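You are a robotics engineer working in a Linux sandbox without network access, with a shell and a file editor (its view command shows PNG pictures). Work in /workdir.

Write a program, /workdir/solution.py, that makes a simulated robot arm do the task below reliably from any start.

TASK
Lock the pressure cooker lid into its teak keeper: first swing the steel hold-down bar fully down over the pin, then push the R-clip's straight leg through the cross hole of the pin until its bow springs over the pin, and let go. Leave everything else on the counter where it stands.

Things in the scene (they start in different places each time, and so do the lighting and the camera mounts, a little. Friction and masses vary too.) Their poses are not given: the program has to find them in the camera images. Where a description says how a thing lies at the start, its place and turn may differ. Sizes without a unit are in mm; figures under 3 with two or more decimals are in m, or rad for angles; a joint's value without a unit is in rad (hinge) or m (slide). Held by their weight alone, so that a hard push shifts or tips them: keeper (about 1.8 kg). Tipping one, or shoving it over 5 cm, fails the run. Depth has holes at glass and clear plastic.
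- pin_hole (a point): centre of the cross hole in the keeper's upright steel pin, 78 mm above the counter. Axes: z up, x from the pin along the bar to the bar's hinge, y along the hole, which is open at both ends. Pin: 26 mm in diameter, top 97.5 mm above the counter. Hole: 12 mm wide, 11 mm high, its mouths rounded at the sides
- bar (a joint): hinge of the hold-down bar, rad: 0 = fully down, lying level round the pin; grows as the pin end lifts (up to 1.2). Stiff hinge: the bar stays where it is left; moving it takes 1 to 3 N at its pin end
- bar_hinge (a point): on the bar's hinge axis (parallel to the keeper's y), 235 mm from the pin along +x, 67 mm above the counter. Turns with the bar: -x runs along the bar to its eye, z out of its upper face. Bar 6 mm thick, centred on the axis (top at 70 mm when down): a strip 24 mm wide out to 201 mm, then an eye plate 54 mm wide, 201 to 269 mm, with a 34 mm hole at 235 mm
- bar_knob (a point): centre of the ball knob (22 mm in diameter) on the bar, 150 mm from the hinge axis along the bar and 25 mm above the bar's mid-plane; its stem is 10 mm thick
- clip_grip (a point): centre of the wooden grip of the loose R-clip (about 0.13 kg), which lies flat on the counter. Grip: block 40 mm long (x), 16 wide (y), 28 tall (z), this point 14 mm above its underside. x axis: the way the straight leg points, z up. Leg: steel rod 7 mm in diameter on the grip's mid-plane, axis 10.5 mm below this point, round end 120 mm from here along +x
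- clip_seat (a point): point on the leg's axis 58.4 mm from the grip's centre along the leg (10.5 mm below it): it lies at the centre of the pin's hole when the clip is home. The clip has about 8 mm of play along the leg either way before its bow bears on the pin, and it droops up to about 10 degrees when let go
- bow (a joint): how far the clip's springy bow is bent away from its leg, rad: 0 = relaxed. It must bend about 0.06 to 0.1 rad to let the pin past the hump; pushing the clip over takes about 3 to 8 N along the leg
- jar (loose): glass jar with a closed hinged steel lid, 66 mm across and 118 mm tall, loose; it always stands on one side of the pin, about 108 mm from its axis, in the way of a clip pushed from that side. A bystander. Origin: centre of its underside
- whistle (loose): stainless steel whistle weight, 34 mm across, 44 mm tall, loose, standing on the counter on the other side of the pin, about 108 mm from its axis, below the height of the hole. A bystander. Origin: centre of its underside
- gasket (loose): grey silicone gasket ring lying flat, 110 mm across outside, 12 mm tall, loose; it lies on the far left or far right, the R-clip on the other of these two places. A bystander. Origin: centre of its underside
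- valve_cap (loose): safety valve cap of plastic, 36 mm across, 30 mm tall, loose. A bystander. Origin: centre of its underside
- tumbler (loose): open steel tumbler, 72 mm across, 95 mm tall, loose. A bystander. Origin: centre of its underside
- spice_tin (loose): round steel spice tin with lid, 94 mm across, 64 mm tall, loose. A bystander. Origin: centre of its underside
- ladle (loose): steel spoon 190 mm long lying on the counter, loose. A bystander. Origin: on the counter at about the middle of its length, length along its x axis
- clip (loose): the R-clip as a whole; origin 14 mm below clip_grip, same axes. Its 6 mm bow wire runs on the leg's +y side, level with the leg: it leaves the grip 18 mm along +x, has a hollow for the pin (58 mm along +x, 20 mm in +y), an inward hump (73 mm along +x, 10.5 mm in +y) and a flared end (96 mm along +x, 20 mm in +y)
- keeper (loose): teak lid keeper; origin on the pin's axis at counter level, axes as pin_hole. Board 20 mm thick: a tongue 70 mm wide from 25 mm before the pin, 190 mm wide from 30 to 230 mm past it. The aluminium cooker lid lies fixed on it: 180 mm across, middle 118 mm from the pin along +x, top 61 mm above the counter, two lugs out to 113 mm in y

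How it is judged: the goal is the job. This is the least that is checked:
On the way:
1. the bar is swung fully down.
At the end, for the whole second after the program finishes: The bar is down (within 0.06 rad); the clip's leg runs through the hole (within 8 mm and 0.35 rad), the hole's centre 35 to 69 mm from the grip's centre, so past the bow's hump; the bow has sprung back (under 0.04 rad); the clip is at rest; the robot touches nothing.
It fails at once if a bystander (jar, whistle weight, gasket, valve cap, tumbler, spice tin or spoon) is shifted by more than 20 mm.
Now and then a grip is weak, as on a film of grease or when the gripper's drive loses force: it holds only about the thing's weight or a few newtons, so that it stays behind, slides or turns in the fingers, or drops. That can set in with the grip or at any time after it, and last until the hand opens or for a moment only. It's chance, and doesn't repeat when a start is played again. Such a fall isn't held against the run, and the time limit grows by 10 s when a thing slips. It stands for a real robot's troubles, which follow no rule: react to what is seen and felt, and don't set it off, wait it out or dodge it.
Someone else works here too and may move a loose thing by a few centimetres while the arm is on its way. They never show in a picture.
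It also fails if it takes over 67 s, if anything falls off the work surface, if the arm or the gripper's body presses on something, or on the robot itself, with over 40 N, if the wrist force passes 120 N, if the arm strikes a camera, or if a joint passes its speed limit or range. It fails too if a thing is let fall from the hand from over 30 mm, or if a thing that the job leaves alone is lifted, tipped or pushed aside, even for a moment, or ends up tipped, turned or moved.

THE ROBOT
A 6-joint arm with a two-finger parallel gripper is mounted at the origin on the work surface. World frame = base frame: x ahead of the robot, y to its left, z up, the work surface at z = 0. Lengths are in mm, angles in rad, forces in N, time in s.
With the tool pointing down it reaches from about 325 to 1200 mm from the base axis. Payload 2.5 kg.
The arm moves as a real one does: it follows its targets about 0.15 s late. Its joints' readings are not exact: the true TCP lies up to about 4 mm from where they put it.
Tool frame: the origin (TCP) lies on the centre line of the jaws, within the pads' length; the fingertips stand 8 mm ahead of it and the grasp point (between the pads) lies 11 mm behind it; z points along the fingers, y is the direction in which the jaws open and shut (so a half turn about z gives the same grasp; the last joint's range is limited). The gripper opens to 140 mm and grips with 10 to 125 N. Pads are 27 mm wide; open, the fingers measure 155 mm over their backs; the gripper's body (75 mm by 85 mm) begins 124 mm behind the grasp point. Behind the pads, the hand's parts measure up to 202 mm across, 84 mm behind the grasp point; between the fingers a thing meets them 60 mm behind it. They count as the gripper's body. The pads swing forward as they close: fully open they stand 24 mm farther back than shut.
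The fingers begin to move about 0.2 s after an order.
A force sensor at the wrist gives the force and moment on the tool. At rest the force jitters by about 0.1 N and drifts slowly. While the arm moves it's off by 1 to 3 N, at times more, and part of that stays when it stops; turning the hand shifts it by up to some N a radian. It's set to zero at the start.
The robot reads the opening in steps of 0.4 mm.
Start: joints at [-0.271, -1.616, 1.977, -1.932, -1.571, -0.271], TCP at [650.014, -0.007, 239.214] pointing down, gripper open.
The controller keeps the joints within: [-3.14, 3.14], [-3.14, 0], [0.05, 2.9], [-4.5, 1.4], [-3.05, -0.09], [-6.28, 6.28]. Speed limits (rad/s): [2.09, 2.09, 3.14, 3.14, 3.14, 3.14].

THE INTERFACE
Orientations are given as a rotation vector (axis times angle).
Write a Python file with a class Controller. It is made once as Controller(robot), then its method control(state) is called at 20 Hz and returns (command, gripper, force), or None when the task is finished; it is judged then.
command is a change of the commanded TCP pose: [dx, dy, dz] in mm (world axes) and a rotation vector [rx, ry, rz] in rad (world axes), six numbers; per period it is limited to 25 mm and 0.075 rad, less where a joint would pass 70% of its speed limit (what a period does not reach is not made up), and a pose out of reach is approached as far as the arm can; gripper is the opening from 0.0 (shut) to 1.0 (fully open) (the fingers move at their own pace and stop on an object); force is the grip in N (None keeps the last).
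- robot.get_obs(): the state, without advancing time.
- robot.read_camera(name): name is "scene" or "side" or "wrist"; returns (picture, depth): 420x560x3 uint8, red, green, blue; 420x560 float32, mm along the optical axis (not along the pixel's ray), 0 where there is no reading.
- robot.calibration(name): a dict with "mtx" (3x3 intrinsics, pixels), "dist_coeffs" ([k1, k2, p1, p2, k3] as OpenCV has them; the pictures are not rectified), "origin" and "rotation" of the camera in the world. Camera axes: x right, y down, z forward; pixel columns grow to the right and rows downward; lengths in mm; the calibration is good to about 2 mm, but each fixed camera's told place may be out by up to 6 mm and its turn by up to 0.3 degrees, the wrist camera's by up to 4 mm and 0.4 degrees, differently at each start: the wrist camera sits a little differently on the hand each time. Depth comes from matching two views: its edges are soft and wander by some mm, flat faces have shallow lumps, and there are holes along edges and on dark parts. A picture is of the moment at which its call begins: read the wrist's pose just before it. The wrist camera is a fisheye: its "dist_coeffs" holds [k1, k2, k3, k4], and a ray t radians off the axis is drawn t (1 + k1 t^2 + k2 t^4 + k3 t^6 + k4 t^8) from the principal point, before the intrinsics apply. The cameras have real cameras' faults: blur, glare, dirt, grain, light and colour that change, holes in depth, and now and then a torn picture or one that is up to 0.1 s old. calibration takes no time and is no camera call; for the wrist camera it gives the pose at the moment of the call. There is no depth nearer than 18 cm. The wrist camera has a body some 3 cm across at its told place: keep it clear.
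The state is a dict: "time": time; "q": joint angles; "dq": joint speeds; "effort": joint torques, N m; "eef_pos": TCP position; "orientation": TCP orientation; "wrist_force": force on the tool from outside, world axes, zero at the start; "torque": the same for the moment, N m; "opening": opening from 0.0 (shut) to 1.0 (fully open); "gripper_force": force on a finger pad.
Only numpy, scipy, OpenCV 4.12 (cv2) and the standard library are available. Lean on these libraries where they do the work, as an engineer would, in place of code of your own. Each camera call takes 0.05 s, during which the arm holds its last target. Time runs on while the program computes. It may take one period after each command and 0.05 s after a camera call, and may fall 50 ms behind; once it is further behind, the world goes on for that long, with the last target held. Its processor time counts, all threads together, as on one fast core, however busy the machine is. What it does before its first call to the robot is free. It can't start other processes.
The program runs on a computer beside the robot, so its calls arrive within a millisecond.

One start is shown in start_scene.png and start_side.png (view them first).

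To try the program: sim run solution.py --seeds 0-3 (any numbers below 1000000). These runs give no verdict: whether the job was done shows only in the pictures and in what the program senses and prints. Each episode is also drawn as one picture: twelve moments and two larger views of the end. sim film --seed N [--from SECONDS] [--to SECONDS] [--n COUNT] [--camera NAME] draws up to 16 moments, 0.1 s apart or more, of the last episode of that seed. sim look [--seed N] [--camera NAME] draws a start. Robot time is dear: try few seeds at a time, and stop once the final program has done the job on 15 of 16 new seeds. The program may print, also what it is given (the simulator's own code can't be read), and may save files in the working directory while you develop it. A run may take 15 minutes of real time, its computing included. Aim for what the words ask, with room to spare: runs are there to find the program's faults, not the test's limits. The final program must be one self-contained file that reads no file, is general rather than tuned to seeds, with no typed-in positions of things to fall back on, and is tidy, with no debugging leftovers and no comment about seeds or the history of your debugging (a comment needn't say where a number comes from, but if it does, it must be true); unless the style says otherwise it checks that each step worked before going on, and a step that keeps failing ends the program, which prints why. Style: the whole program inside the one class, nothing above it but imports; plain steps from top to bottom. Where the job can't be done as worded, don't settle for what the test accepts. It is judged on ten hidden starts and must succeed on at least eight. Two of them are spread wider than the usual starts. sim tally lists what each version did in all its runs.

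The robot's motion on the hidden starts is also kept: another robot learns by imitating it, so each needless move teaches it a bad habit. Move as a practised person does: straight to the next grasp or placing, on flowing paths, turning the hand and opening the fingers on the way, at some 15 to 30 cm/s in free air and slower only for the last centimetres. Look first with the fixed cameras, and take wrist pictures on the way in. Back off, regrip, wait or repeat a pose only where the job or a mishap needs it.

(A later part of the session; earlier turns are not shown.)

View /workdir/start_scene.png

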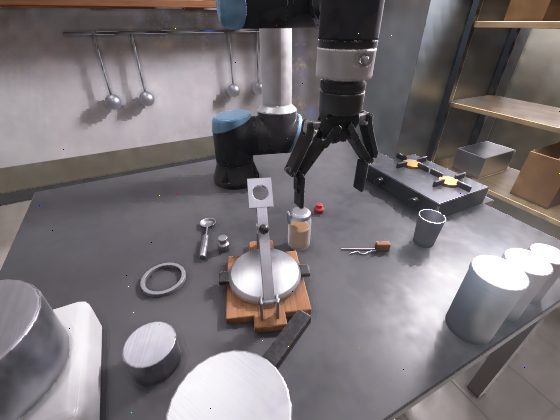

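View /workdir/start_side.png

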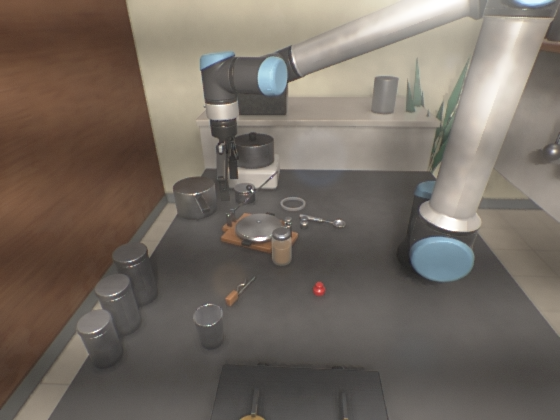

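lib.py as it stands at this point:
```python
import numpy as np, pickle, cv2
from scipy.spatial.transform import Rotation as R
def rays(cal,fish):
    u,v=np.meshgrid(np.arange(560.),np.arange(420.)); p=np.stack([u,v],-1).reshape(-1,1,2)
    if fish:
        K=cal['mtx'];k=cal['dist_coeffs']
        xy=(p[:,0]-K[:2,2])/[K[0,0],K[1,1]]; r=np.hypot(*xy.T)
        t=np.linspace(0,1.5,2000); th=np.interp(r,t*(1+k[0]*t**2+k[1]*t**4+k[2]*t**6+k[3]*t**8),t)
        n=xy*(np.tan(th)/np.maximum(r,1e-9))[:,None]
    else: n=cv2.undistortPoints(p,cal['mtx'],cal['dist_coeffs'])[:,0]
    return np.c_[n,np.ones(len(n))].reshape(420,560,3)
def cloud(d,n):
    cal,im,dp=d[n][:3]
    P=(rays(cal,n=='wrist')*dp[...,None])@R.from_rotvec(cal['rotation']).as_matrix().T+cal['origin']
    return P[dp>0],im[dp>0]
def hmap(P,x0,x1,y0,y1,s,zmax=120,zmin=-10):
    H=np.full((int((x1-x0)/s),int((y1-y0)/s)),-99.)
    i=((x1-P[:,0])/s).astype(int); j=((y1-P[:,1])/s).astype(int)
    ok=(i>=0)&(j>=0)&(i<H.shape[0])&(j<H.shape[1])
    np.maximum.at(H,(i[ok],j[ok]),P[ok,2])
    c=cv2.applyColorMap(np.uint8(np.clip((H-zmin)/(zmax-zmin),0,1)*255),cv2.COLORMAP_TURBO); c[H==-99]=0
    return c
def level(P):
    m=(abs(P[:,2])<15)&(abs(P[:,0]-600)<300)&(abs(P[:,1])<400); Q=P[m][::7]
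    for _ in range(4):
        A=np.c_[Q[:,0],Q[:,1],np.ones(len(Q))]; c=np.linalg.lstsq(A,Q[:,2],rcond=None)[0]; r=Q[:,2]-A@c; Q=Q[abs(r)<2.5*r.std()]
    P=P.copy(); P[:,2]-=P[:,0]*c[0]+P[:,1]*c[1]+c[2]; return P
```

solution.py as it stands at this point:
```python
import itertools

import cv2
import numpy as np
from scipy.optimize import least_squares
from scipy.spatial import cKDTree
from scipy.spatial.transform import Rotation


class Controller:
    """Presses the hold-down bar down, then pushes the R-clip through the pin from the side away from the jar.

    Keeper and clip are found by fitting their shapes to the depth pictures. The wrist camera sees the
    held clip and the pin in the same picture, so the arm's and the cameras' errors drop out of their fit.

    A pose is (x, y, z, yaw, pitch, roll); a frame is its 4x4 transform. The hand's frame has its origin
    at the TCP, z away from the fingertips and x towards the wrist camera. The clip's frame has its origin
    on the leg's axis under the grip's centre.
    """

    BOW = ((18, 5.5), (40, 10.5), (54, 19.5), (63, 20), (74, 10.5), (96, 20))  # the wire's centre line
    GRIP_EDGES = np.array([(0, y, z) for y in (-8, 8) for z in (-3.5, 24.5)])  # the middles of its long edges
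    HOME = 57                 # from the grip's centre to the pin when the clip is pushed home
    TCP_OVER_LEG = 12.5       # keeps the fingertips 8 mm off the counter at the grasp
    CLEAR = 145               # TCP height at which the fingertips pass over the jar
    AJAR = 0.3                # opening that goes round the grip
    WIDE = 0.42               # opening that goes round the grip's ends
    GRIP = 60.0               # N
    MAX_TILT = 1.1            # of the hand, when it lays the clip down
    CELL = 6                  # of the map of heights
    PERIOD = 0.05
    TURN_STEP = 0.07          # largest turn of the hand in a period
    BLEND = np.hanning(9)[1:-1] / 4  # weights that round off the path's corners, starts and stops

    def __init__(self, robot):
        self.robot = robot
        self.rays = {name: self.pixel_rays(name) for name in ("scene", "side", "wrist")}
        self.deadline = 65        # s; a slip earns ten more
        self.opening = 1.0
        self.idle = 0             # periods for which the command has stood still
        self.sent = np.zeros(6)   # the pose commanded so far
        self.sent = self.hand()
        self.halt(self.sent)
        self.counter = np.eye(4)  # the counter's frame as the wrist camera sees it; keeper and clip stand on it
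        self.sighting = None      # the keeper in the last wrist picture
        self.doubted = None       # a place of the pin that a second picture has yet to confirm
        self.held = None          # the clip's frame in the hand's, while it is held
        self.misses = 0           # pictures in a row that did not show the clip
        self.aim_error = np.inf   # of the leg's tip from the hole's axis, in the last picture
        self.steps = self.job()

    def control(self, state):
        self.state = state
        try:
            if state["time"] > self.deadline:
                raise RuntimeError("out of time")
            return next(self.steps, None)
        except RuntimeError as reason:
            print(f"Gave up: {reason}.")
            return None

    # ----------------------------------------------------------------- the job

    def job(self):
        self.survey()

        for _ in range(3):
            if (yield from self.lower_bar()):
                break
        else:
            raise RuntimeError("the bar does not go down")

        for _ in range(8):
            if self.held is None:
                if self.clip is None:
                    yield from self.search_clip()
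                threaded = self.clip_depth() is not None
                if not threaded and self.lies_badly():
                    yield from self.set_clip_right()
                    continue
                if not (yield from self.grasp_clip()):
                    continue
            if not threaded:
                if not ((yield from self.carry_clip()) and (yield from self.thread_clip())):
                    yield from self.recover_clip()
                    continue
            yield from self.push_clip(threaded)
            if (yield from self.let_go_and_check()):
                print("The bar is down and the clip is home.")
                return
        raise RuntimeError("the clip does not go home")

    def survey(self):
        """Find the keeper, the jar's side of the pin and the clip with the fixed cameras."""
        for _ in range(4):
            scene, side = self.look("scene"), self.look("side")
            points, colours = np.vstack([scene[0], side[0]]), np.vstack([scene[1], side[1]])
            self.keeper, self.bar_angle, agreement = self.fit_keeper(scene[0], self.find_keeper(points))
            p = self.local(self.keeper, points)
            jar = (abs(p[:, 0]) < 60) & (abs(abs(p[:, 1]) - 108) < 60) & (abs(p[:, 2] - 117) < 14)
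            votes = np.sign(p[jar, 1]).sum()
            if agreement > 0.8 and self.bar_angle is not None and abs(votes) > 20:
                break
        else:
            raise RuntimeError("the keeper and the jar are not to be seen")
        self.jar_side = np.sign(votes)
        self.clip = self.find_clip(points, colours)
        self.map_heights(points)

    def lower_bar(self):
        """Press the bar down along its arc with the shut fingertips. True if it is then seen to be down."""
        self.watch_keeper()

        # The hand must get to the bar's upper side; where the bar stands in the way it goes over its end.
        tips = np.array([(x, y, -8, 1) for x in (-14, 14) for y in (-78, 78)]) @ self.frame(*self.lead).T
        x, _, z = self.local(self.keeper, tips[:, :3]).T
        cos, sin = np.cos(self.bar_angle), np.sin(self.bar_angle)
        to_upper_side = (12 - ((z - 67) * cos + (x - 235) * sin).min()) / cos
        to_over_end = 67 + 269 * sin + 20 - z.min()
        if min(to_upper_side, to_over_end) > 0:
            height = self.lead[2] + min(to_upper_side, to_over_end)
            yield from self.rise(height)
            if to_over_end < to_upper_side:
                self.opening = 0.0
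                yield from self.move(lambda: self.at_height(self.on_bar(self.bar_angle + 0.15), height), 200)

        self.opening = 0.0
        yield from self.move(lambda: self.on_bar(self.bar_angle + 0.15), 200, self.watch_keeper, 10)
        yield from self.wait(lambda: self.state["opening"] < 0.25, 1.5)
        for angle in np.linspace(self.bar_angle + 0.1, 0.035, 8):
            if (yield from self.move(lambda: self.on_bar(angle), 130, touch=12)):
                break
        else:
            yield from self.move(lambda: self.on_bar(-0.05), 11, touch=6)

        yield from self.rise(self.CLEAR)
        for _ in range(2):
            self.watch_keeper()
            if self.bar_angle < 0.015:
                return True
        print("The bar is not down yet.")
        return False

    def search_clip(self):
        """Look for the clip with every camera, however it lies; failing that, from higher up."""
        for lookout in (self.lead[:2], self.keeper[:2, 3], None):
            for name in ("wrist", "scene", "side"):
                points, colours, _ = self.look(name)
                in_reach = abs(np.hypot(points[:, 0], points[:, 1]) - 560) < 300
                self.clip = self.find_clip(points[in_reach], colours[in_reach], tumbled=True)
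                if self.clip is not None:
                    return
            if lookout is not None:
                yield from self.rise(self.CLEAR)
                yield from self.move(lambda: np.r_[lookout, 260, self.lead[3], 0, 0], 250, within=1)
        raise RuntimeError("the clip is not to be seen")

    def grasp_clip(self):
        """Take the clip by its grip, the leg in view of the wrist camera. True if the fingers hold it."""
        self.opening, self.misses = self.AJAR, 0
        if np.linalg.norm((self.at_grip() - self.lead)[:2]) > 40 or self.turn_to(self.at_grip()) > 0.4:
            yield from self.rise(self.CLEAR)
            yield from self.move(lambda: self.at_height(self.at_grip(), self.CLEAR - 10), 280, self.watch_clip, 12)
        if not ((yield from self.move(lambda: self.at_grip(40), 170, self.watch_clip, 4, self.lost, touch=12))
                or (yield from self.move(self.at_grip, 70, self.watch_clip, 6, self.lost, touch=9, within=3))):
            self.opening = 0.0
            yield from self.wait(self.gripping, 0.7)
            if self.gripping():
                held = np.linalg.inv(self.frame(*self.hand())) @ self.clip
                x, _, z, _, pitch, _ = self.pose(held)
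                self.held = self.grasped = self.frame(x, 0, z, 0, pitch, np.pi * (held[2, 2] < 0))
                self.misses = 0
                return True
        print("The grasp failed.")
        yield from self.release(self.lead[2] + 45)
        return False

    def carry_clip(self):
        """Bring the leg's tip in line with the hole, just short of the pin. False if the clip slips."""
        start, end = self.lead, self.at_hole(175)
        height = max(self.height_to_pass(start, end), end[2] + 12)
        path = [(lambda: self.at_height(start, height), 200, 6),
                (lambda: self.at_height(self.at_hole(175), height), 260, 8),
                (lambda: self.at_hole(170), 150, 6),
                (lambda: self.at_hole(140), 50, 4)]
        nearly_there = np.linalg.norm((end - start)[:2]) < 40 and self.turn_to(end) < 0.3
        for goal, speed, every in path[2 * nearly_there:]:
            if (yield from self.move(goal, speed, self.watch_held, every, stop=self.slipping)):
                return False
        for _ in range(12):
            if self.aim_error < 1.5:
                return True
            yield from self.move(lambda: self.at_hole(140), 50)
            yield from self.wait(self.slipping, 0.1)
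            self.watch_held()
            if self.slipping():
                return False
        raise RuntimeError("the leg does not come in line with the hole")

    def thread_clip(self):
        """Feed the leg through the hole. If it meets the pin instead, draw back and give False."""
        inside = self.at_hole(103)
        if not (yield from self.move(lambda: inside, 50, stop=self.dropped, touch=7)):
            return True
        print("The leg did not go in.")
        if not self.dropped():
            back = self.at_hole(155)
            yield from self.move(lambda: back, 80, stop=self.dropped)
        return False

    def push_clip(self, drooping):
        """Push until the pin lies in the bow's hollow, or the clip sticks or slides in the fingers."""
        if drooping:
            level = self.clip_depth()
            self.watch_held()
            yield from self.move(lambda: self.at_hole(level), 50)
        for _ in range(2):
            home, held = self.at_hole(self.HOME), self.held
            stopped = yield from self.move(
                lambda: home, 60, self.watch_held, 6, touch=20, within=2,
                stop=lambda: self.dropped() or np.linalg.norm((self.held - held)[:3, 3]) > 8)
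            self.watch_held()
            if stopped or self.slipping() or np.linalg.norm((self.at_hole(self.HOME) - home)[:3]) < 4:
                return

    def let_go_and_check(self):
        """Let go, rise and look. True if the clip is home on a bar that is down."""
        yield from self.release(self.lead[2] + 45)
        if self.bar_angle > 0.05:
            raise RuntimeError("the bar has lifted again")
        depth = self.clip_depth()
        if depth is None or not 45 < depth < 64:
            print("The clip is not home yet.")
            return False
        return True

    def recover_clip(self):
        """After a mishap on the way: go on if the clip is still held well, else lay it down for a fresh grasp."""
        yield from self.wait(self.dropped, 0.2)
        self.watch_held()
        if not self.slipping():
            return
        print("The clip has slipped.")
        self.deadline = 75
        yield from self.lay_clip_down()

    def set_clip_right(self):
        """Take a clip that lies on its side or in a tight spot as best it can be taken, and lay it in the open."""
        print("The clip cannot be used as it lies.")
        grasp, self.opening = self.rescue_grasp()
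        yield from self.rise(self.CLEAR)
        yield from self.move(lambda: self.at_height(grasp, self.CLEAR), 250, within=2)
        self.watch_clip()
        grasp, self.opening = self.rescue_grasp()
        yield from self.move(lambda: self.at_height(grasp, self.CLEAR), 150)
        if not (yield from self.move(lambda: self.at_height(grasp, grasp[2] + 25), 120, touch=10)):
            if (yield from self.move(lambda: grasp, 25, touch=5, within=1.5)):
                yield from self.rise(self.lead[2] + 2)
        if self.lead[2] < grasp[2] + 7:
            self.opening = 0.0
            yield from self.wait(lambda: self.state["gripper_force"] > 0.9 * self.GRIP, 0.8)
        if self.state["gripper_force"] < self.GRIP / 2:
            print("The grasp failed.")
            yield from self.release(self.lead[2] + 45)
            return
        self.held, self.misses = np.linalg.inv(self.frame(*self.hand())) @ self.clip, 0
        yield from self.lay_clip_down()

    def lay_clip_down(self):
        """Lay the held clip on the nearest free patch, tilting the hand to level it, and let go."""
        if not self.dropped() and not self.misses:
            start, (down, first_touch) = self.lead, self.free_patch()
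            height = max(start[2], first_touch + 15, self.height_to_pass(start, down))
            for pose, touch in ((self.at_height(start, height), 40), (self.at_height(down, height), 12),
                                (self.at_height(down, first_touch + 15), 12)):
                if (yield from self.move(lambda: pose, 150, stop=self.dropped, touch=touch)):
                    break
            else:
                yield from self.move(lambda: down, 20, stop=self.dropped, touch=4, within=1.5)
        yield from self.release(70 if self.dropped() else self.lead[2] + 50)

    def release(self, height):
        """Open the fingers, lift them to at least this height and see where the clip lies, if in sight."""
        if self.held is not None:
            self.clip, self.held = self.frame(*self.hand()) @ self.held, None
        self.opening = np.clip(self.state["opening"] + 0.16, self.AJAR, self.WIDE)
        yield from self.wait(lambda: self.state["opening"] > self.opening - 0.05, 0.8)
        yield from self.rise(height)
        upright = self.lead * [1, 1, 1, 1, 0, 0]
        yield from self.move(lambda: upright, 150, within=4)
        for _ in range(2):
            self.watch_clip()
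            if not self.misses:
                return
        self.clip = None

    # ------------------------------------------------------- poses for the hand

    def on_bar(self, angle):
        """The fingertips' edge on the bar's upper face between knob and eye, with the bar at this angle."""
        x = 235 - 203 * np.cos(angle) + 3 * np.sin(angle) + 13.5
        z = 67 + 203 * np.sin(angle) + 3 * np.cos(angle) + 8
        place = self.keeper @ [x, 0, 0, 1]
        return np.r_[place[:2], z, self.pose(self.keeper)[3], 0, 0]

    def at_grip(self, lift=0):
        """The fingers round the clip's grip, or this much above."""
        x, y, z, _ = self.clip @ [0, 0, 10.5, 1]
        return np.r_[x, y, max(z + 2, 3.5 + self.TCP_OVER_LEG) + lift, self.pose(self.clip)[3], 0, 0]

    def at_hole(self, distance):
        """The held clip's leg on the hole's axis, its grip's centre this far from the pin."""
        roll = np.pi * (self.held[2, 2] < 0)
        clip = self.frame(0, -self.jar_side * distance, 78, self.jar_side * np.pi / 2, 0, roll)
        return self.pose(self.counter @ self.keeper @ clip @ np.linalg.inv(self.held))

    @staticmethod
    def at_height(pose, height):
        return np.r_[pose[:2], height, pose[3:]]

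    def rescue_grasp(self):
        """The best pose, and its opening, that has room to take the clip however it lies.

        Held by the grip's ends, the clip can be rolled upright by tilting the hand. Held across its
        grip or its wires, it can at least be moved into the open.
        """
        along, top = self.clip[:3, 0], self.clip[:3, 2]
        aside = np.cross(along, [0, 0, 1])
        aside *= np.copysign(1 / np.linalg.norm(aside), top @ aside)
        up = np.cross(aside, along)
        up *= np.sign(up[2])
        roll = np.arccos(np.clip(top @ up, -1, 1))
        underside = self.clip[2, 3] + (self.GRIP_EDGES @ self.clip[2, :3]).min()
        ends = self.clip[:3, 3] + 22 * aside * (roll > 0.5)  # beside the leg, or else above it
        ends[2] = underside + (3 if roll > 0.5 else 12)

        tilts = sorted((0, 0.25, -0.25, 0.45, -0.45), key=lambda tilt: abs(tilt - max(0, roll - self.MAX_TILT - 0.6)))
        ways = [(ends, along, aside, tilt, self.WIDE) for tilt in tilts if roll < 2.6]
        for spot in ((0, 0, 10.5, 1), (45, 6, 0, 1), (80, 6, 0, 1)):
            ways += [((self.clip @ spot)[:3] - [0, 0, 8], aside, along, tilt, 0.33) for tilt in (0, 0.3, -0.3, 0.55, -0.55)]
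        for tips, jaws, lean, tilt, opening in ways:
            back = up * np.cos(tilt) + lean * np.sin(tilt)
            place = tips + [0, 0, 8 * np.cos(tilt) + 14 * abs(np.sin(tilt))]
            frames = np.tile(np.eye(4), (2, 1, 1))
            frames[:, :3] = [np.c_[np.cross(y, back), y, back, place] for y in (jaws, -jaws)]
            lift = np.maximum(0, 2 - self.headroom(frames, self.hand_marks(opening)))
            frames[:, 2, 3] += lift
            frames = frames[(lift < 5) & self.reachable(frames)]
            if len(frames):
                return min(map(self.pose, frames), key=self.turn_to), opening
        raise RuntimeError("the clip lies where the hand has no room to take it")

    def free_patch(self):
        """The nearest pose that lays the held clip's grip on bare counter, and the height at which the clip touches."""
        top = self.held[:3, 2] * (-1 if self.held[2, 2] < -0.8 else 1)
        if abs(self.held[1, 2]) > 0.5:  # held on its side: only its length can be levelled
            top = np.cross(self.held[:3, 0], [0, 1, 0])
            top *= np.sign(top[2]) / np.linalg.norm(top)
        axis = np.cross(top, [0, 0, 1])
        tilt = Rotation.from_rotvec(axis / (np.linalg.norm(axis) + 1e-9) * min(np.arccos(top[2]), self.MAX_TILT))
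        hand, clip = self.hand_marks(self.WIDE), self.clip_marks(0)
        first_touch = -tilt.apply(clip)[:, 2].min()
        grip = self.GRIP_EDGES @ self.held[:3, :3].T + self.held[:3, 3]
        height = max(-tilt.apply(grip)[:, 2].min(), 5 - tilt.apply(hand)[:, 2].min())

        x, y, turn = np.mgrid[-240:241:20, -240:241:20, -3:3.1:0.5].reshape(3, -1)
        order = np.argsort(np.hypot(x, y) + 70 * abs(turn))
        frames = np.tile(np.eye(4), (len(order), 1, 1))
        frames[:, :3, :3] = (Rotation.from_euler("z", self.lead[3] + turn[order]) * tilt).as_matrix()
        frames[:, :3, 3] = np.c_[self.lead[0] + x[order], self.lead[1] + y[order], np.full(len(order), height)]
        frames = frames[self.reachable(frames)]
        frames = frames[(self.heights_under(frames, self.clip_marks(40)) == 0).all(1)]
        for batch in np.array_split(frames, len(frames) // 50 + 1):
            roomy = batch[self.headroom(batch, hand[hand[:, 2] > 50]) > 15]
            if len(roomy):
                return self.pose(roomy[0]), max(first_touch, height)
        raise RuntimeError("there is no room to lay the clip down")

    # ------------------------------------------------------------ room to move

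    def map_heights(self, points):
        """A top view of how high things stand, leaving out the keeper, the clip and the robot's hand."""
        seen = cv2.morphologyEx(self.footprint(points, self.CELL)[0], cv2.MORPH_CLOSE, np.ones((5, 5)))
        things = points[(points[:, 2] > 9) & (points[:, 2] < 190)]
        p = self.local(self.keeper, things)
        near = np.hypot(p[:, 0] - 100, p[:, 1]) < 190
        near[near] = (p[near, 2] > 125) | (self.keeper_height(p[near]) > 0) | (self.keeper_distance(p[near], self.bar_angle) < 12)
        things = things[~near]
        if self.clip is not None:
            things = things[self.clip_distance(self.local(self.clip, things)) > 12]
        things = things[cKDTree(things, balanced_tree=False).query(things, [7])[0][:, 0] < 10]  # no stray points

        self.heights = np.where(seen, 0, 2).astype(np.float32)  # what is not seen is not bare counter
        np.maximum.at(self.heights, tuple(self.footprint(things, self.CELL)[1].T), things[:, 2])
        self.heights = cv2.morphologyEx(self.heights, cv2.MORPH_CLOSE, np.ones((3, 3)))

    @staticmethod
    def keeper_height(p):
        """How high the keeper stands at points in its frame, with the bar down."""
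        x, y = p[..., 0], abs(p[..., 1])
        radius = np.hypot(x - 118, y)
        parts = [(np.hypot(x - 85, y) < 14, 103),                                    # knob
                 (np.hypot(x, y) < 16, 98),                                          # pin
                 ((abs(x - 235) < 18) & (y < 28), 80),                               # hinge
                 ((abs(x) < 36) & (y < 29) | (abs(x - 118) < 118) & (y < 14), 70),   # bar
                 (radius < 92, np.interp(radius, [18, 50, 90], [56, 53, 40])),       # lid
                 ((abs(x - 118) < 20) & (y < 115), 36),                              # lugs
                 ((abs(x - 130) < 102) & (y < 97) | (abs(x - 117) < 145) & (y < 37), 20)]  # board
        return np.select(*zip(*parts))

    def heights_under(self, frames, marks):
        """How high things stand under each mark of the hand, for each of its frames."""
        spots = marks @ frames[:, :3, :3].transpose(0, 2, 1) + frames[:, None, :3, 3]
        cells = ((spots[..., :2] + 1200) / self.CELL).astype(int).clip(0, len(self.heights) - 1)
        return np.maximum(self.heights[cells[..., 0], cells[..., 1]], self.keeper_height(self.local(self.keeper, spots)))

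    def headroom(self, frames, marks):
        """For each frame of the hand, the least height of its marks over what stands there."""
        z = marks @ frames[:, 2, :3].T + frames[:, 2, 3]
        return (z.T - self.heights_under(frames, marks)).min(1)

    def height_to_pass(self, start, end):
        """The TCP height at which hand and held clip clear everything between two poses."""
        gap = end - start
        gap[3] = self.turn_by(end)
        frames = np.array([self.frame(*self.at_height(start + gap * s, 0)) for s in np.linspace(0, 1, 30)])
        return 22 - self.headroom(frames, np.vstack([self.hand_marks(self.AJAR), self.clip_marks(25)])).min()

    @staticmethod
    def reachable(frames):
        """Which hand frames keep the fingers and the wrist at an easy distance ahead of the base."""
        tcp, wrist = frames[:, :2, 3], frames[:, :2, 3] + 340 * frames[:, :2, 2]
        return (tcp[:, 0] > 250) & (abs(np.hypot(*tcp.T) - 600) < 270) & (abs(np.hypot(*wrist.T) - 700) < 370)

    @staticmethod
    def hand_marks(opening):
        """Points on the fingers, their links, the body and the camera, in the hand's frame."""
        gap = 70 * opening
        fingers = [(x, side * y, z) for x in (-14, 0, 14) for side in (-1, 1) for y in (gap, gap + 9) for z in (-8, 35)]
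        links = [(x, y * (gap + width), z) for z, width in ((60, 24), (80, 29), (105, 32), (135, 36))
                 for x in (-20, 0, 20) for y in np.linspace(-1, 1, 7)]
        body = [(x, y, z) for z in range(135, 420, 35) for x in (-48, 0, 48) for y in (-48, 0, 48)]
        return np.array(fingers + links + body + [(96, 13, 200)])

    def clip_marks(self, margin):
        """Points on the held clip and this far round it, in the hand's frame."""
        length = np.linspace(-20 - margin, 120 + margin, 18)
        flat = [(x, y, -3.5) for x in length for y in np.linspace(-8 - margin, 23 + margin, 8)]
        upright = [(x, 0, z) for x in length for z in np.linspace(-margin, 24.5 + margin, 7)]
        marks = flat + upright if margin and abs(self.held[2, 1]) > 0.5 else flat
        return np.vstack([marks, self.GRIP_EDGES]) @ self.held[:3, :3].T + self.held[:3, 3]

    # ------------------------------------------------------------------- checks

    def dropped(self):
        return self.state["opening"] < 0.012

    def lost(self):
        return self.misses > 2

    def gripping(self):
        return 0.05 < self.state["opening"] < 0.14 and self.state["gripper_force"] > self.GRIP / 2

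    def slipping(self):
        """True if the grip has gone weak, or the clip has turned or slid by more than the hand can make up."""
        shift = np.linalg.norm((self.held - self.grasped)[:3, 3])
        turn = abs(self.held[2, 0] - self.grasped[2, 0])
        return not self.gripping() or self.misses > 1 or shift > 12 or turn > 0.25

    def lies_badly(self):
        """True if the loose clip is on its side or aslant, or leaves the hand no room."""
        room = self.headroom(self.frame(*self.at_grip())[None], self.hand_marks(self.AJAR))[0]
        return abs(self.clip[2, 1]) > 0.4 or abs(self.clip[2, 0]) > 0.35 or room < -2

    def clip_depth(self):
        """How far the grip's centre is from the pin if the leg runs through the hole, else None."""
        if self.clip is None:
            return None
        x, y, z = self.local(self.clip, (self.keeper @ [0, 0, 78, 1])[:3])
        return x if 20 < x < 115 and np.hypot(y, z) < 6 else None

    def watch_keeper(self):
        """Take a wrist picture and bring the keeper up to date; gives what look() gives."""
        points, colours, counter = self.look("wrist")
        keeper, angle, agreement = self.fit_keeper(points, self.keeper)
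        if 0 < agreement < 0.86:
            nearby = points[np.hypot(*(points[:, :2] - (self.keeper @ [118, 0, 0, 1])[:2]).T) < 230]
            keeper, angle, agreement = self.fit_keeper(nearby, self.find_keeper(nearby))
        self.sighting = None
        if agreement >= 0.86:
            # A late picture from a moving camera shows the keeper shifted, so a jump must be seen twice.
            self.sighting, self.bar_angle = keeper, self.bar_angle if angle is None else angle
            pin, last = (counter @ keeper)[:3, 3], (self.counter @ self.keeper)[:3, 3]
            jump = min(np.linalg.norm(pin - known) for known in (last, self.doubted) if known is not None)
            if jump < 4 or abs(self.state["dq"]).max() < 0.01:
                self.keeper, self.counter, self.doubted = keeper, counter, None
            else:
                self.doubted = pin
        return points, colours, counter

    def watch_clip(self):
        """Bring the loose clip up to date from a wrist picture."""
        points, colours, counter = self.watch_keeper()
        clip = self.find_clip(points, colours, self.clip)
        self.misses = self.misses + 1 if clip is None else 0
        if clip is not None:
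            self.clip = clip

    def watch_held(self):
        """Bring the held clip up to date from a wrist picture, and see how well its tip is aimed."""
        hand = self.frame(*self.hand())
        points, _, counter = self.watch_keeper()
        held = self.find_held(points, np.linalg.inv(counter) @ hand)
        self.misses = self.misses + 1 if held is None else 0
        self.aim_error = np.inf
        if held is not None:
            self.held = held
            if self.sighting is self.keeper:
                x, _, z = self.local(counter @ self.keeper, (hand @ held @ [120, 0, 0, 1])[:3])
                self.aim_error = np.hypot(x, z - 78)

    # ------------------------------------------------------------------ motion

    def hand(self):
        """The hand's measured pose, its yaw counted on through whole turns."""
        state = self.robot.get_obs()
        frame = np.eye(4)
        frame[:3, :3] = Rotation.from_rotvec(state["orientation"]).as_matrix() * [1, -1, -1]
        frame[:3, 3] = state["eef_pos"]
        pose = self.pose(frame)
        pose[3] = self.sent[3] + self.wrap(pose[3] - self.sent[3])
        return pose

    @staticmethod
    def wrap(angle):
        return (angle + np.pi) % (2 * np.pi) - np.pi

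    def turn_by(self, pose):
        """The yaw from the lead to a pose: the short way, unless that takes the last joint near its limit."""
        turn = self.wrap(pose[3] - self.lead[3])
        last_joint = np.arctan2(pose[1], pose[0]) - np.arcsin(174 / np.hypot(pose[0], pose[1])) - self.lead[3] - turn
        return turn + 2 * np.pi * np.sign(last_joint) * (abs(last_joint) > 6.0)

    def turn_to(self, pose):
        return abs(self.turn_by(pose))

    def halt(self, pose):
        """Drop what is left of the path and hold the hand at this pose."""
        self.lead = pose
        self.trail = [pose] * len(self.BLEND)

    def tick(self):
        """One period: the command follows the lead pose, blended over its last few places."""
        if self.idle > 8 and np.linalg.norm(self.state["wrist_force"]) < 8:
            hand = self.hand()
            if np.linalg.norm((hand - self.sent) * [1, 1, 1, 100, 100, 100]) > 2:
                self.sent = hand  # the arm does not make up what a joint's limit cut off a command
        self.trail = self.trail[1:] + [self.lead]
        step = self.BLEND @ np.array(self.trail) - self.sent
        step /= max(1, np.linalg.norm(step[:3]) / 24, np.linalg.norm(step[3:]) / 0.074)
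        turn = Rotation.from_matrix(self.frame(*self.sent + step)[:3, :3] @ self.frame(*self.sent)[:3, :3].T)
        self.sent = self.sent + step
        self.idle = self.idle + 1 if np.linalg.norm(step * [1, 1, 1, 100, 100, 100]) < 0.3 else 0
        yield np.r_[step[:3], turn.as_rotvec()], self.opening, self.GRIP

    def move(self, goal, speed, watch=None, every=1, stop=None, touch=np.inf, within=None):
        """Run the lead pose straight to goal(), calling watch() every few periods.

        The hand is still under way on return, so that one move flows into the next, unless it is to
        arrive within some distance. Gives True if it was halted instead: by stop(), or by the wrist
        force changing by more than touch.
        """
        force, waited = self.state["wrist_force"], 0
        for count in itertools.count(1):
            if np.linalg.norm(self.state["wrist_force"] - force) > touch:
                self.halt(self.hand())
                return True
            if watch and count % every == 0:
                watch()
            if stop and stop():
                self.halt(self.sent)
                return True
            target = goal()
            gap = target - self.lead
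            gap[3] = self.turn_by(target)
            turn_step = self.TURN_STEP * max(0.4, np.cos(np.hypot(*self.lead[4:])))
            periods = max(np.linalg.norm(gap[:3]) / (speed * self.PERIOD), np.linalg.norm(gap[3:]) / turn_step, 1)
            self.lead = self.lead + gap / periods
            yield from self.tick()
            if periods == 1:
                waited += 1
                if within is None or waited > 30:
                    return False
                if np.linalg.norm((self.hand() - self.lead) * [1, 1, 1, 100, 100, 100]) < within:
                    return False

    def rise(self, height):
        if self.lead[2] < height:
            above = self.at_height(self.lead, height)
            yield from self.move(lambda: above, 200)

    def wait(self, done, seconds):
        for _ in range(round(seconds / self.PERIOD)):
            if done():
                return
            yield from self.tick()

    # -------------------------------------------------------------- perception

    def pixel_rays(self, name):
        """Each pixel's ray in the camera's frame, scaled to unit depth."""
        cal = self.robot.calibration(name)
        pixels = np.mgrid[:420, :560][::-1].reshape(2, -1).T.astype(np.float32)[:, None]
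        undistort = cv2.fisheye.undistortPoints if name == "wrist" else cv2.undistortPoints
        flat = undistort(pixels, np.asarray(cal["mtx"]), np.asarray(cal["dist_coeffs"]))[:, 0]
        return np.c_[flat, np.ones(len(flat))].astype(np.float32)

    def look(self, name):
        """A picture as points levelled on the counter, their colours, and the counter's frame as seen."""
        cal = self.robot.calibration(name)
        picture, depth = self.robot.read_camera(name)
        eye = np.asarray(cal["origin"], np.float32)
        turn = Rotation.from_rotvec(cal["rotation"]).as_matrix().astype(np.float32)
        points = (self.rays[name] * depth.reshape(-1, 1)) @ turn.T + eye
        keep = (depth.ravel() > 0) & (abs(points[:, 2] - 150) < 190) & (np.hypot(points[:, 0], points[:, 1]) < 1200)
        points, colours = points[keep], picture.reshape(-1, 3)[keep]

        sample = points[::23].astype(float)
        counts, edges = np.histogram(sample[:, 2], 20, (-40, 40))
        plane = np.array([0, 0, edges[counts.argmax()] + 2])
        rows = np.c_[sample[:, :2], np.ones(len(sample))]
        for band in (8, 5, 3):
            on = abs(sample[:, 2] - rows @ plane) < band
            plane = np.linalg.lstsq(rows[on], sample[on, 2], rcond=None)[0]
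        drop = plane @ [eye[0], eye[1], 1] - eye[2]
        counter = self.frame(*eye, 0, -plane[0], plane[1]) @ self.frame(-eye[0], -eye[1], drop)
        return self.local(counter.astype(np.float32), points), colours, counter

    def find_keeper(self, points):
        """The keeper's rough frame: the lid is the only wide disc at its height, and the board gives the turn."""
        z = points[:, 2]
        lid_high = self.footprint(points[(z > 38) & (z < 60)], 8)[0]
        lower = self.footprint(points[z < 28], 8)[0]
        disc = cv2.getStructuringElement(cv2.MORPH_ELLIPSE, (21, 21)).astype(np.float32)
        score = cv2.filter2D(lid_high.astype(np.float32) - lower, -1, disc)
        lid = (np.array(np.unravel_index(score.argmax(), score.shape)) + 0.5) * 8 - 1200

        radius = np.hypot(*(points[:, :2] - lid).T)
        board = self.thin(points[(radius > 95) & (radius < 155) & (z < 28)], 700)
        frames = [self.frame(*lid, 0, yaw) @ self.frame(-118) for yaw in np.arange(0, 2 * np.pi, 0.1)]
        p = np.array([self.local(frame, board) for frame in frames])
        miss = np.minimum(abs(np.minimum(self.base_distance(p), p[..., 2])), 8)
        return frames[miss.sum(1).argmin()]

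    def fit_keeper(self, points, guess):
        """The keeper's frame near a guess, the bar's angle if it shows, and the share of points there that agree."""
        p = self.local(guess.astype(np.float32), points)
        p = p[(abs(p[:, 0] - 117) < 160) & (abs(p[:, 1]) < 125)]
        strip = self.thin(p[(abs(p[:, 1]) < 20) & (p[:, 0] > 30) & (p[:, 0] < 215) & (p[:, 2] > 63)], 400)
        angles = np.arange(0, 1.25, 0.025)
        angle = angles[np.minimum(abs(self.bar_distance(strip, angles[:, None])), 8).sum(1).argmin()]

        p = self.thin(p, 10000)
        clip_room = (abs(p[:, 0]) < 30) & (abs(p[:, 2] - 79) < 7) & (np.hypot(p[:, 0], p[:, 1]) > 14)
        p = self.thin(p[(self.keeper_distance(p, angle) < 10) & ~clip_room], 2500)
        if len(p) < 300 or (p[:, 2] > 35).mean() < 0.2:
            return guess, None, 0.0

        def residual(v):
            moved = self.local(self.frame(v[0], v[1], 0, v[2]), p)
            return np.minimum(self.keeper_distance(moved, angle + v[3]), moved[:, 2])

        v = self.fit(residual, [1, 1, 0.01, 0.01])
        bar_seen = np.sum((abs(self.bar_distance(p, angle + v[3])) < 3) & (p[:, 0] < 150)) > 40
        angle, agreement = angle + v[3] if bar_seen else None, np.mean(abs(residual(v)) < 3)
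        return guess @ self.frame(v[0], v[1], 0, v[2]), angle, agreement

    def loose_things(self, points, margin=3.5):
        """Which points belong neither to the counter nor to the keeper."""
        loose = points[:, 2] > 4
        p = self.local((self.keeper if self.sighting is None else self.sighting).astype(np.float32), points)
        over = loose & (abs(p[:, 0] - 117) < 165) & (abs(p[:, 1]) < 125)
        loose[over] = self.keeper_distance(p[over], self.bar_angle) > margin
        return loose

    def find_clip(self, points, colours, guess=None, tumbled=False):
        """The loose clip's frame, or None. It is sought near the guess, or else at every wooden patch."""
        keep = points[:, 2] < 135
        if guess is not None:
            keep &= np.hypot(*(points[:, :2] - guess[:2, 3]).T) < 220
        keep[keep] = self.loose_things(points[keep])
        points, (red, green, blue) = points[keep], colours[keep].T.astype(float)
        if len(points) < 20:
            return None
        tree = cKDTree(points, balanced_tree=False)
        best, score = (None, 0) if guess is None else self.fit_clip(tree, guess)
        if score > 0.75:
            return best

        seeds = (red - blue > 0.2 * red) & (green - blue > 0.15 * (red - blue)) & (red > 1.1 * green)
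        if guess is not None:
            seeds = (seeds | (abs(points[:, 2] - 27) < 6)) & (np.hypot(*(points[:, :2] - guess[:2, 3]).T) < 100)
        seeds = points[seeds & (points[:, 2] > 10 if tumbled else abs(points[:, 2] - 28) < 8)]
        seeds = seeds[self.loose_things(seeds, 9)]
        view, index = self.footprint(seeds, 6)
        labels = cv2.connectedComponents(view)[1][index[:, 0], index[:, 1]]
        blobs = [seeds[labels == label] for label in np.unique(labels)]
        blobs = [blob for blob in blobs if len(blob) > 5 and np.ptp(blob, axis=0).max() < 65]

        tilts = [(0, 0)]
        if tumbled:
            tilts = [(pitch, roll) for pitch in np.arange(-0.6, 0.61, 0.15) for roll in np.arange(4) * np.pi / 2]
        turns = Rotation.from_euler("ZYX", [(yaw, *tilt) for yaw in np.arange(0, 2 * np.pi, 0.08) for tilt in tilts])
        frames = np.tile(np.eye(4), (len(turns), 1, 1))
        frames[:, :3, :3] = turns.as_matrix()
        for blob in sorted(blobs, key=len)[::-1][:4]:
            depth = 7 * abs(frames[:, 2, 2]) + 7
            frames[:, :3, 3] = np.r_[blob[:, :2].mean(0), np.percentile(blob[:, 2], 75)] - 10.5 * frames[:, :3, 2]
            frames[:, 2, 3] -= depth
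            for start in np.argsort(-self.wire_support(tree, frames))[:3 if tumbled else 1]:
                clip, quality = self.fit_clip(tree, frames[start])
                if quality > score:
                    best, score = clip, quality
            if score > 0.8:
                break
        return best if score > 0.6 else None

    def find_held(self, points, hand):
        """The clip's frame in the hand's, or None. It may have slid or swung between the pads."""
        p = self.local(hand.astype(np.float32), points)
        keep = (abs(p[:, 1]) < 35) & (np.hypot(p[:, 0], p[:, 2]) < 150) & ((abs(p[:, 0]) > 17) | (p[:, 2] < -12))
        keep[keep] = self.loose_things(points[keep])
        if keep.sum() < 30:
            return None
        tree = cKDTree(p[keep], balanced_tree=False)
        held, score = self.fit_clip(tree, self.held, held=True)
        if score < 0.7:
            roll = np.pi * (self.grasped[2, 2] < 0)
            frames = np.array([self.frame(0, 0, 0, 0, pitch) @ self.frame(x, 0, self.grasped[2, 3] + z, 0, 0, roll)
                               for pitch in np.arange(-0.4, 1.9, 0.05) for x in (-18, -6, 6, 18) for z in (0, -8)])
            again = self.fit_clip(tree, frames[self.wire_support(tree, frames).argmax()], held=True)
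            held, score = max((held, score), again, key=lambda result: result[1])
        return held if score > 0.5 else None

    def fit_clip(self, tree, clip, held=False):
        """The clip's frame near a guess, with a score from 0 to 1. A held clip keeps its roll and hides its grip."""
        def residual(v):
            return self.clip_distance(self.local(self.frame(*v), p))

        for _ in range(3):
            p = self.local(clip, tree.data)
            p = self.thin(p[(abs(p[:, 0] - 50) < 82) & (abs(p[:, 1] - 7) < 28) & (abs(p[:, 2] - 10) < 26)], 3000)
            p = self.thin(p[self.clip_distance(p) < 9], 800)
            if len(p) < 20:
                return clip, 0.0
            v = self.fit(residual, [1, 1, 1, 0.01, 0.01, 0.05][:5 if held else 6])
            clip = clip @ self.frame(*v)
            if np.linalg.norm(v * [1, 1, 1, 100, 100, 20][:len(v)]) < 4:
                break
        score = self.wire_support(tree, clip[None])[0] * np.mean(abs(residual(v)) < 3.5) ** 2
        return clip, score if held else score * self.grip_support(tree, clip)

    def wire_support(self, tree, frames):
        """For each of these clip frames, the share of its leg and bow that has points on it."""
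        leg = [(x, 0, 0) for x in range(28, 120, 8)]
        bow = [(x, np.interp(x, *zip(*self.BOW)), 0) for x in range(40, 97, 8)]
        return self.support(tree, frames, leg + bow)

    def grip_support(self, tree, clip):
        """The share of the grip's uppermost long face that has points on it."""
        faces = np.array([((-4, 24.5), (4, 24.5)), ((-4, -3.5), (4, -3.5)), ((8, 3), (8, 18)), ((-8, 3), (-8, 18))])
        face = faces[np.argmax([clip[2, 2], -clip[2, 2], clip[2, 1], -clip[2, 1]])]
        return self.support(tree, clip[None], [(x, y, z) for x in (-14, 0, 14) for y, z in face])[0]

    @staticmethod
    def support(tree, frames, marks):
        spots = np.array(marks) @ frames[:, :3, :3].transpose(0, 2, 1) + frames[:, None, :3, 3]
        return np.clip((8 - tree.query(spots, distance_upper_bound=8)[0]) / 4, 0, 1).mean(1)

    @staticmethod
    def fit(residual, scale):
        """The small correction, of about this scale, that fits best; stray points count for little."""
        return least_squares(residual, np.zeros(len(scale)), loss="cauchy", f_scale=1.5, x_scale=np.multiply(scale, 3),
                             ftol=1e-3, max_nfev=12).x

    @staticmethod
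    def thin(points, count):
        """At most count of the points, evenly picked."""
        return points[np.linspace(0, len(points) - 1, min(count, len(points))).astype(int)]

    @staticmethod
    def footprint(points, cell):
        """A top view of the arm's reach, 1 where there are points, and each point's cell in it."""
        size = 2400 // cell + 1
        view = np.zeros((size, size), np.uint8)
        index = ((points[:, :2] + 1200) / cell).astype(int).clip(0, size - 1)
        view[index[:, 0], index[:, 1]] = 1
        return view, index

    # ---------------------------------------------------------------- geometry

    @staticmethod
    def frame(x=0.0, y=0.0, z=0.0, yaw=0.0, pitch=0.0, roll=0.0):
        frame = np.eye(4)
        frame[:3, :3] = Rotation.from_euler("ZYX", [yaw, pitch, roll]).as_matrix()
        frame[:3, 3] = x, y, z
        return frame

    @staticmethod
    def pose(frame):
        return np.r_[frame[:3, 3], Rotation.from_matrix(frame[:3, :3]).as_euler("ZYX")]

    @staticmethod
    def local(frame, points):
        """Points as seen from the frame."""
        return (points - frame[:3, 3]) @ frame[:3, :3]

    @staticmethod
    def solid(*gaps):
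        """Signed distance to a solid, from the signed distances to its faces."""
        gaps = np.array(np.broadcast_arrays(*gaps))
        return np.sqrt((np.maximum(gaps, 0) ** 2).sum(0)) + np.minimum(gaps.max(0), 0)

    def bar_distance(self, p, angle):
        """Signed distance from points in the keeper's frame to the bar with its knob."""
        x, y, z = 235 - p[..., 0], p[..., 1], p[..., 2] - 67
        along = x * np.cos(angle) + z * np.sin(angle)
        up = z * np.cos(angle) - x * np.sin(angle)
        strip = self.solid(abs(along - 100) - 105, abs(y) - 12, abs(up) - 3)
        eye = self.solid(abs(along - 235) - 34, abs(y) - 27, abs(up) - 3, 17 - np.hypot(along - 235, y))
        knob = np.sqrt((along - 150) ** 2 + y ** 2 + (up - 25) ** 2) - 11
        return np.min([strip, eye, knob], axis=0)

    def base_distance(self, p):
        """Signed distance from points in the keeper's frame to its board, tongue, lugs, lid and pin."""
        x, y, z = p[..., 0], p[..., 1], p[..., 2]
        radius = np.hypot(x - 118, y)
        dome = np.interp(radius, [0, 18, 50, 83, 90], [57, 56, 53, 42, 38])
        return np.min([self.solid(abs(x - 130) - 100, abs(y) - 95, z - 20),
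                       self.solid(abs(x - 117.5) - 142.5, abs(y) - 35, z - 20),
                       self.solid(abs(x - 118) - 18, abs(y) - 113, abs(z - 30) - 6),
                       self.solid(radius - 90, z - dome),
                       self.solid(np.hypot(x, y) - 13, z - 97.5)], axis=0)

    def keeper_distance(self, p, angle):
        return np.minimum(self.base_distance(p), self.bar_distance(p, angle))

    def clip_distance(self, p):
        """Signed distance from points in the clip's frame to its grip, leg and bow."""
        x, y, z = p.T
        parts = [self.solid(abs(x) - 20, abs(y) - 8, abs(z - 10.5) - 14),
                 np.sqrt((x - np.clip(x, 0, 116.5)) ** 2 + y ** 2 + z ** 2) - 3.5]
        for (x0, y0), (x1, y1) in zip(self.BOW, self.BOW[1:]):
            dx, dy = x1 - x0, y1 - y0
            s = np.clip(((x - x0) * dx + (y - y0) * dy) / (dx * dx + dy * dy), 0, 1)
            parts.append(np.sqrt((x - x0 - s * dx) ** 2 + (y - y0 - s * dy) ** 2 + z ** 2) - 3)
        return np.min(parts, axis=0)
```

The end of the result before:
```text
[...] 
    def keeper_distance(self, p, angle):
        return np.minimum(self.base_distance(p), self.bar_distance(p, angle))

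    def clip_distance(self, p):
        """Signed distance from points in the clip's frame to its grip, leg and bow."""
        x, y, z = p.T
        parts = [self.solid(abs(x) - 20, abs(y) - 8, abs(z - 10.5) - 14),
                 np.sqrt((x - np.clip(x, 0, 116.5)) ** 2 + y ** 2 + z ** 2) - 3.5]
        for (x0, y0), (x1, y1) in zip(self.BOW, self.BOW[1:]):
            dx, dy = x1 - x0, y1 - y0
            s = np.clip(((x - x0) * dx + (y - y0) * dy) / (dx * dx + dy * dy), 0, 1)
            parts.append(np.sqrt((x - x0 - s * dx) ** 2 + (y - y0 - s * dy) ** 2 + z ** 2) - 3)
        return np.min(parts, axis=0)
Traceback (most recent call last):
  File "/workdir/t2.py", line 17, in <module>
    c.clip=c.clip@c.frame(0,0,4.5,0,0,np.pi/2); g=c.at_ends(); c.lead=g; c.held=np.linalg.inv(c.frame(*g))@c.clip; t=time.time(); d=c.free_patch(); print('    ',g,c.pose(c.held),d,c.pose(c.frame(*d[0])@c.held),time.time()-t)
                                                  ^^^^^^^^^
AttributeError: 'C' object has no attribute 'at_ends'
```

```bash
cd /workdir; python3 - <<'E'
s=open('solution.py').read()
def rep(a,b,n=1):
    global s
    assert s.count(a)>=1,a
    s=s.replace(a,b)
rep('''self.watch_clip, 12)
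''','''self.watch_clip, 12)
            self.misses = 0  # on the way the hand may have hidden it
''')
rep('''        if self.bar_angle > 0.05:
''','''        if self.clip is None:
            yield from self.search_clip()
        if self.bar_angle > 0.05:
''')
rep("if not self.dropped() and not self.misses:","if not self.dropped():")
rep("or self.misses > 1 or","or self.lost() or")
rep("""np.linalg.inv(self.frame(*self.hand())) @ self.clip, 0
""","""np.linalg.inv(self.frame(*self.hand())) @ self.clip
""")
rep("        self.held, self.misses = np.linalg.inv","        self.held = np.linalg.inv")
open('solution.py','w').write(s)
E
cat > t7.py <<'E'
from lib import *; import solution,glob
np.set_printoptions(precision=2,suppress=True)
class Rb:
    def __init__(s,d): s.d=d
    def get_obs(s): return s.d['st']
    def calibration(s,n): return s.d[n][0]
    def read_camera(s,n): return s.d[n][1:3]
class C(solution.Controller):
    def fit_clip(s,*a):
        r=super().fit_clip(*a); s.sc.append(round(float(r[1]),2)); return r
for f in sorted(glob.glob('data/r*.pk')):
    log,fr=pickle.load(open(f,'rb')); d={n:(cal,cv2.imdecode(im,1),np.float32(dp/10)) for n,cal,im,dp,st in fr[:3]}; d['st']=fr[0][4]
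    c=C(Rb(d)); c.sc=[]; c.survey(); o=[c.sc]
    for n in ('scene','side'):
        c.sc=[]; c.find_clip(*c.look(n)[:2]); o.append(c.sc)
    P=np.vstack([c.look(n)[0] for n in ('scene','side')]); p=c.local(c.keeper,P); jar = (abs(p[:, 0]) < 60) & (abs(abs(p[:, 1]) - 108) < 60) & (abs(p[:, 2] - 117) < 14)
    print(f,c.pose(c.keeper)[[0,1,3]],round(c.bar_angle,2),(p[jar,1]>0).sum(),(p[jar,1]<0).sum(),o)
E
python3 t7.py
```

```text
data/r5158.pk [467.31  99.01  -0.33] 0.38 476 2 [[0.85], [0.95], [0.37, 0.1, 0.03]]
data/r5457.pk [520.21  49.63  -0.34] 0.88 502 0 [[0.79, 0.2, 0.15, 0.07], [0.96], [0.17, 0.1, 0.15, 0.19]]
data/r5568.pk [423.11  41.66  -0.29] 0.76 399 0 [[0.9], [0.94], [0.16, 0.1, 0.09]]
data/r5653.pk [515.77 138.53  -0.32] 0.72 488 0 [[0.88], [0.96], [0.05, 0.12]]
data/r5736.pk [446.32 107.6    0.31] 0.55 1 340 [[0.87], [0.11, 0.67], [0.86]]
data/r6090.pk [512.9  133.72  -0.15] 0.39 509 4 [[0.84], [0.09, 0.05, 0.06, 0.4], [0.87]]
data/r6099.pk [453.3   36.18  -0.27] 0.77 0 357 [[0.86], [0.98], [0.14, 0.17, 0.08, 0.09]]
data/r6197.pk [ 428.84 -142.14   -0.1 ] 0.35 401 3 [[0.73, 0.18, 0.11], [0.75, 0.04], [0.79, 0.14, 0.1]]
data/r6211.pk [469.28   6.83   0.2 ] 0.82 1 433 [[0.77, 0.18, 0.24, 0.08], [0.97], [0.18, 0.03]]
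data/r6511.pk [451.33  95.08   0.15] 0.88 2 405 [[0.69, 0.05, 0.17], [0.07, 0.06], [0.72, 0.08]]
data/r6673.pk [451.78 -17.48   0.02] 0.61 0 386 [[0.7, 0.14, 0.11, 0.12], [0.93], [0.15, 0.08]]
data/r6688.pk [439.84 -96.14   0.11] 0.65 1 400 [[0.82], [0.66, 0.17, 0.12, 0.05], [0.81]]
data/r6697.pk [473.9  -16.73  -0.3 ] 0.98 0 388 [[0.87], [0.99], [0.32, 0.16]]
data/r6750.pk [511.34   1.24  -0.09] 0.49 2 418 [[0.79, 0.09, 0.1], [0.08, 0.05, 0.79], [0.72, 0.13]]
data/r6838.pk [463.75 -98.41   0.01] 0.72 383 0 [[0.75, 0.08], [0.81], [0.74, 0.09]]
data/r7067.pk [537.38   0.28  -0.29] 0.74 471 0 [[0.8, 0.14, 0.05, 0.15], [0.64, 0.12, 0.09], [0.05, 0.78, 0.05, 0.09]]
data/r7310.pk [459.68 -23.51   0.06] 0.41 340 2 [[0.87], [0.93], [0.12, 0.12, 0.06, 0.06]]
data/r7327.pk [439.68  -2.28  -0.12] 0.96 1 365 [[0.74, 0.08, 0.1, 0.08], [0.77, 0.13, 0.1, 0.07], [0.68]]
data/r7334.pk [ 479.55 -113.13    0.26] 0.76 0 433 [[0.81], [0.78, 0.1, 0.07, 0.03], [0.75, 0.09]]
data/r7387.pk [ 430.34 -111.11   -0.29] 0.74 3 350 [[0.73, 0.28, 0.13, 0.08], [0.71, 0.04, 0.04, 0.02], [0.66]]
data/r7873.pk [488.04  38.11  -0.17] 0.4 445 2 [[0.74, 0.2, 0.16], [0.93], [0.23, 0.16, 0.11]]
data/r7887.pk [491.39 -46.03  -0.11] 0.75 0 420 [[0.79, 0.16, 0.16], [0.87], [0.34, 0.06, 0.06]]
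```

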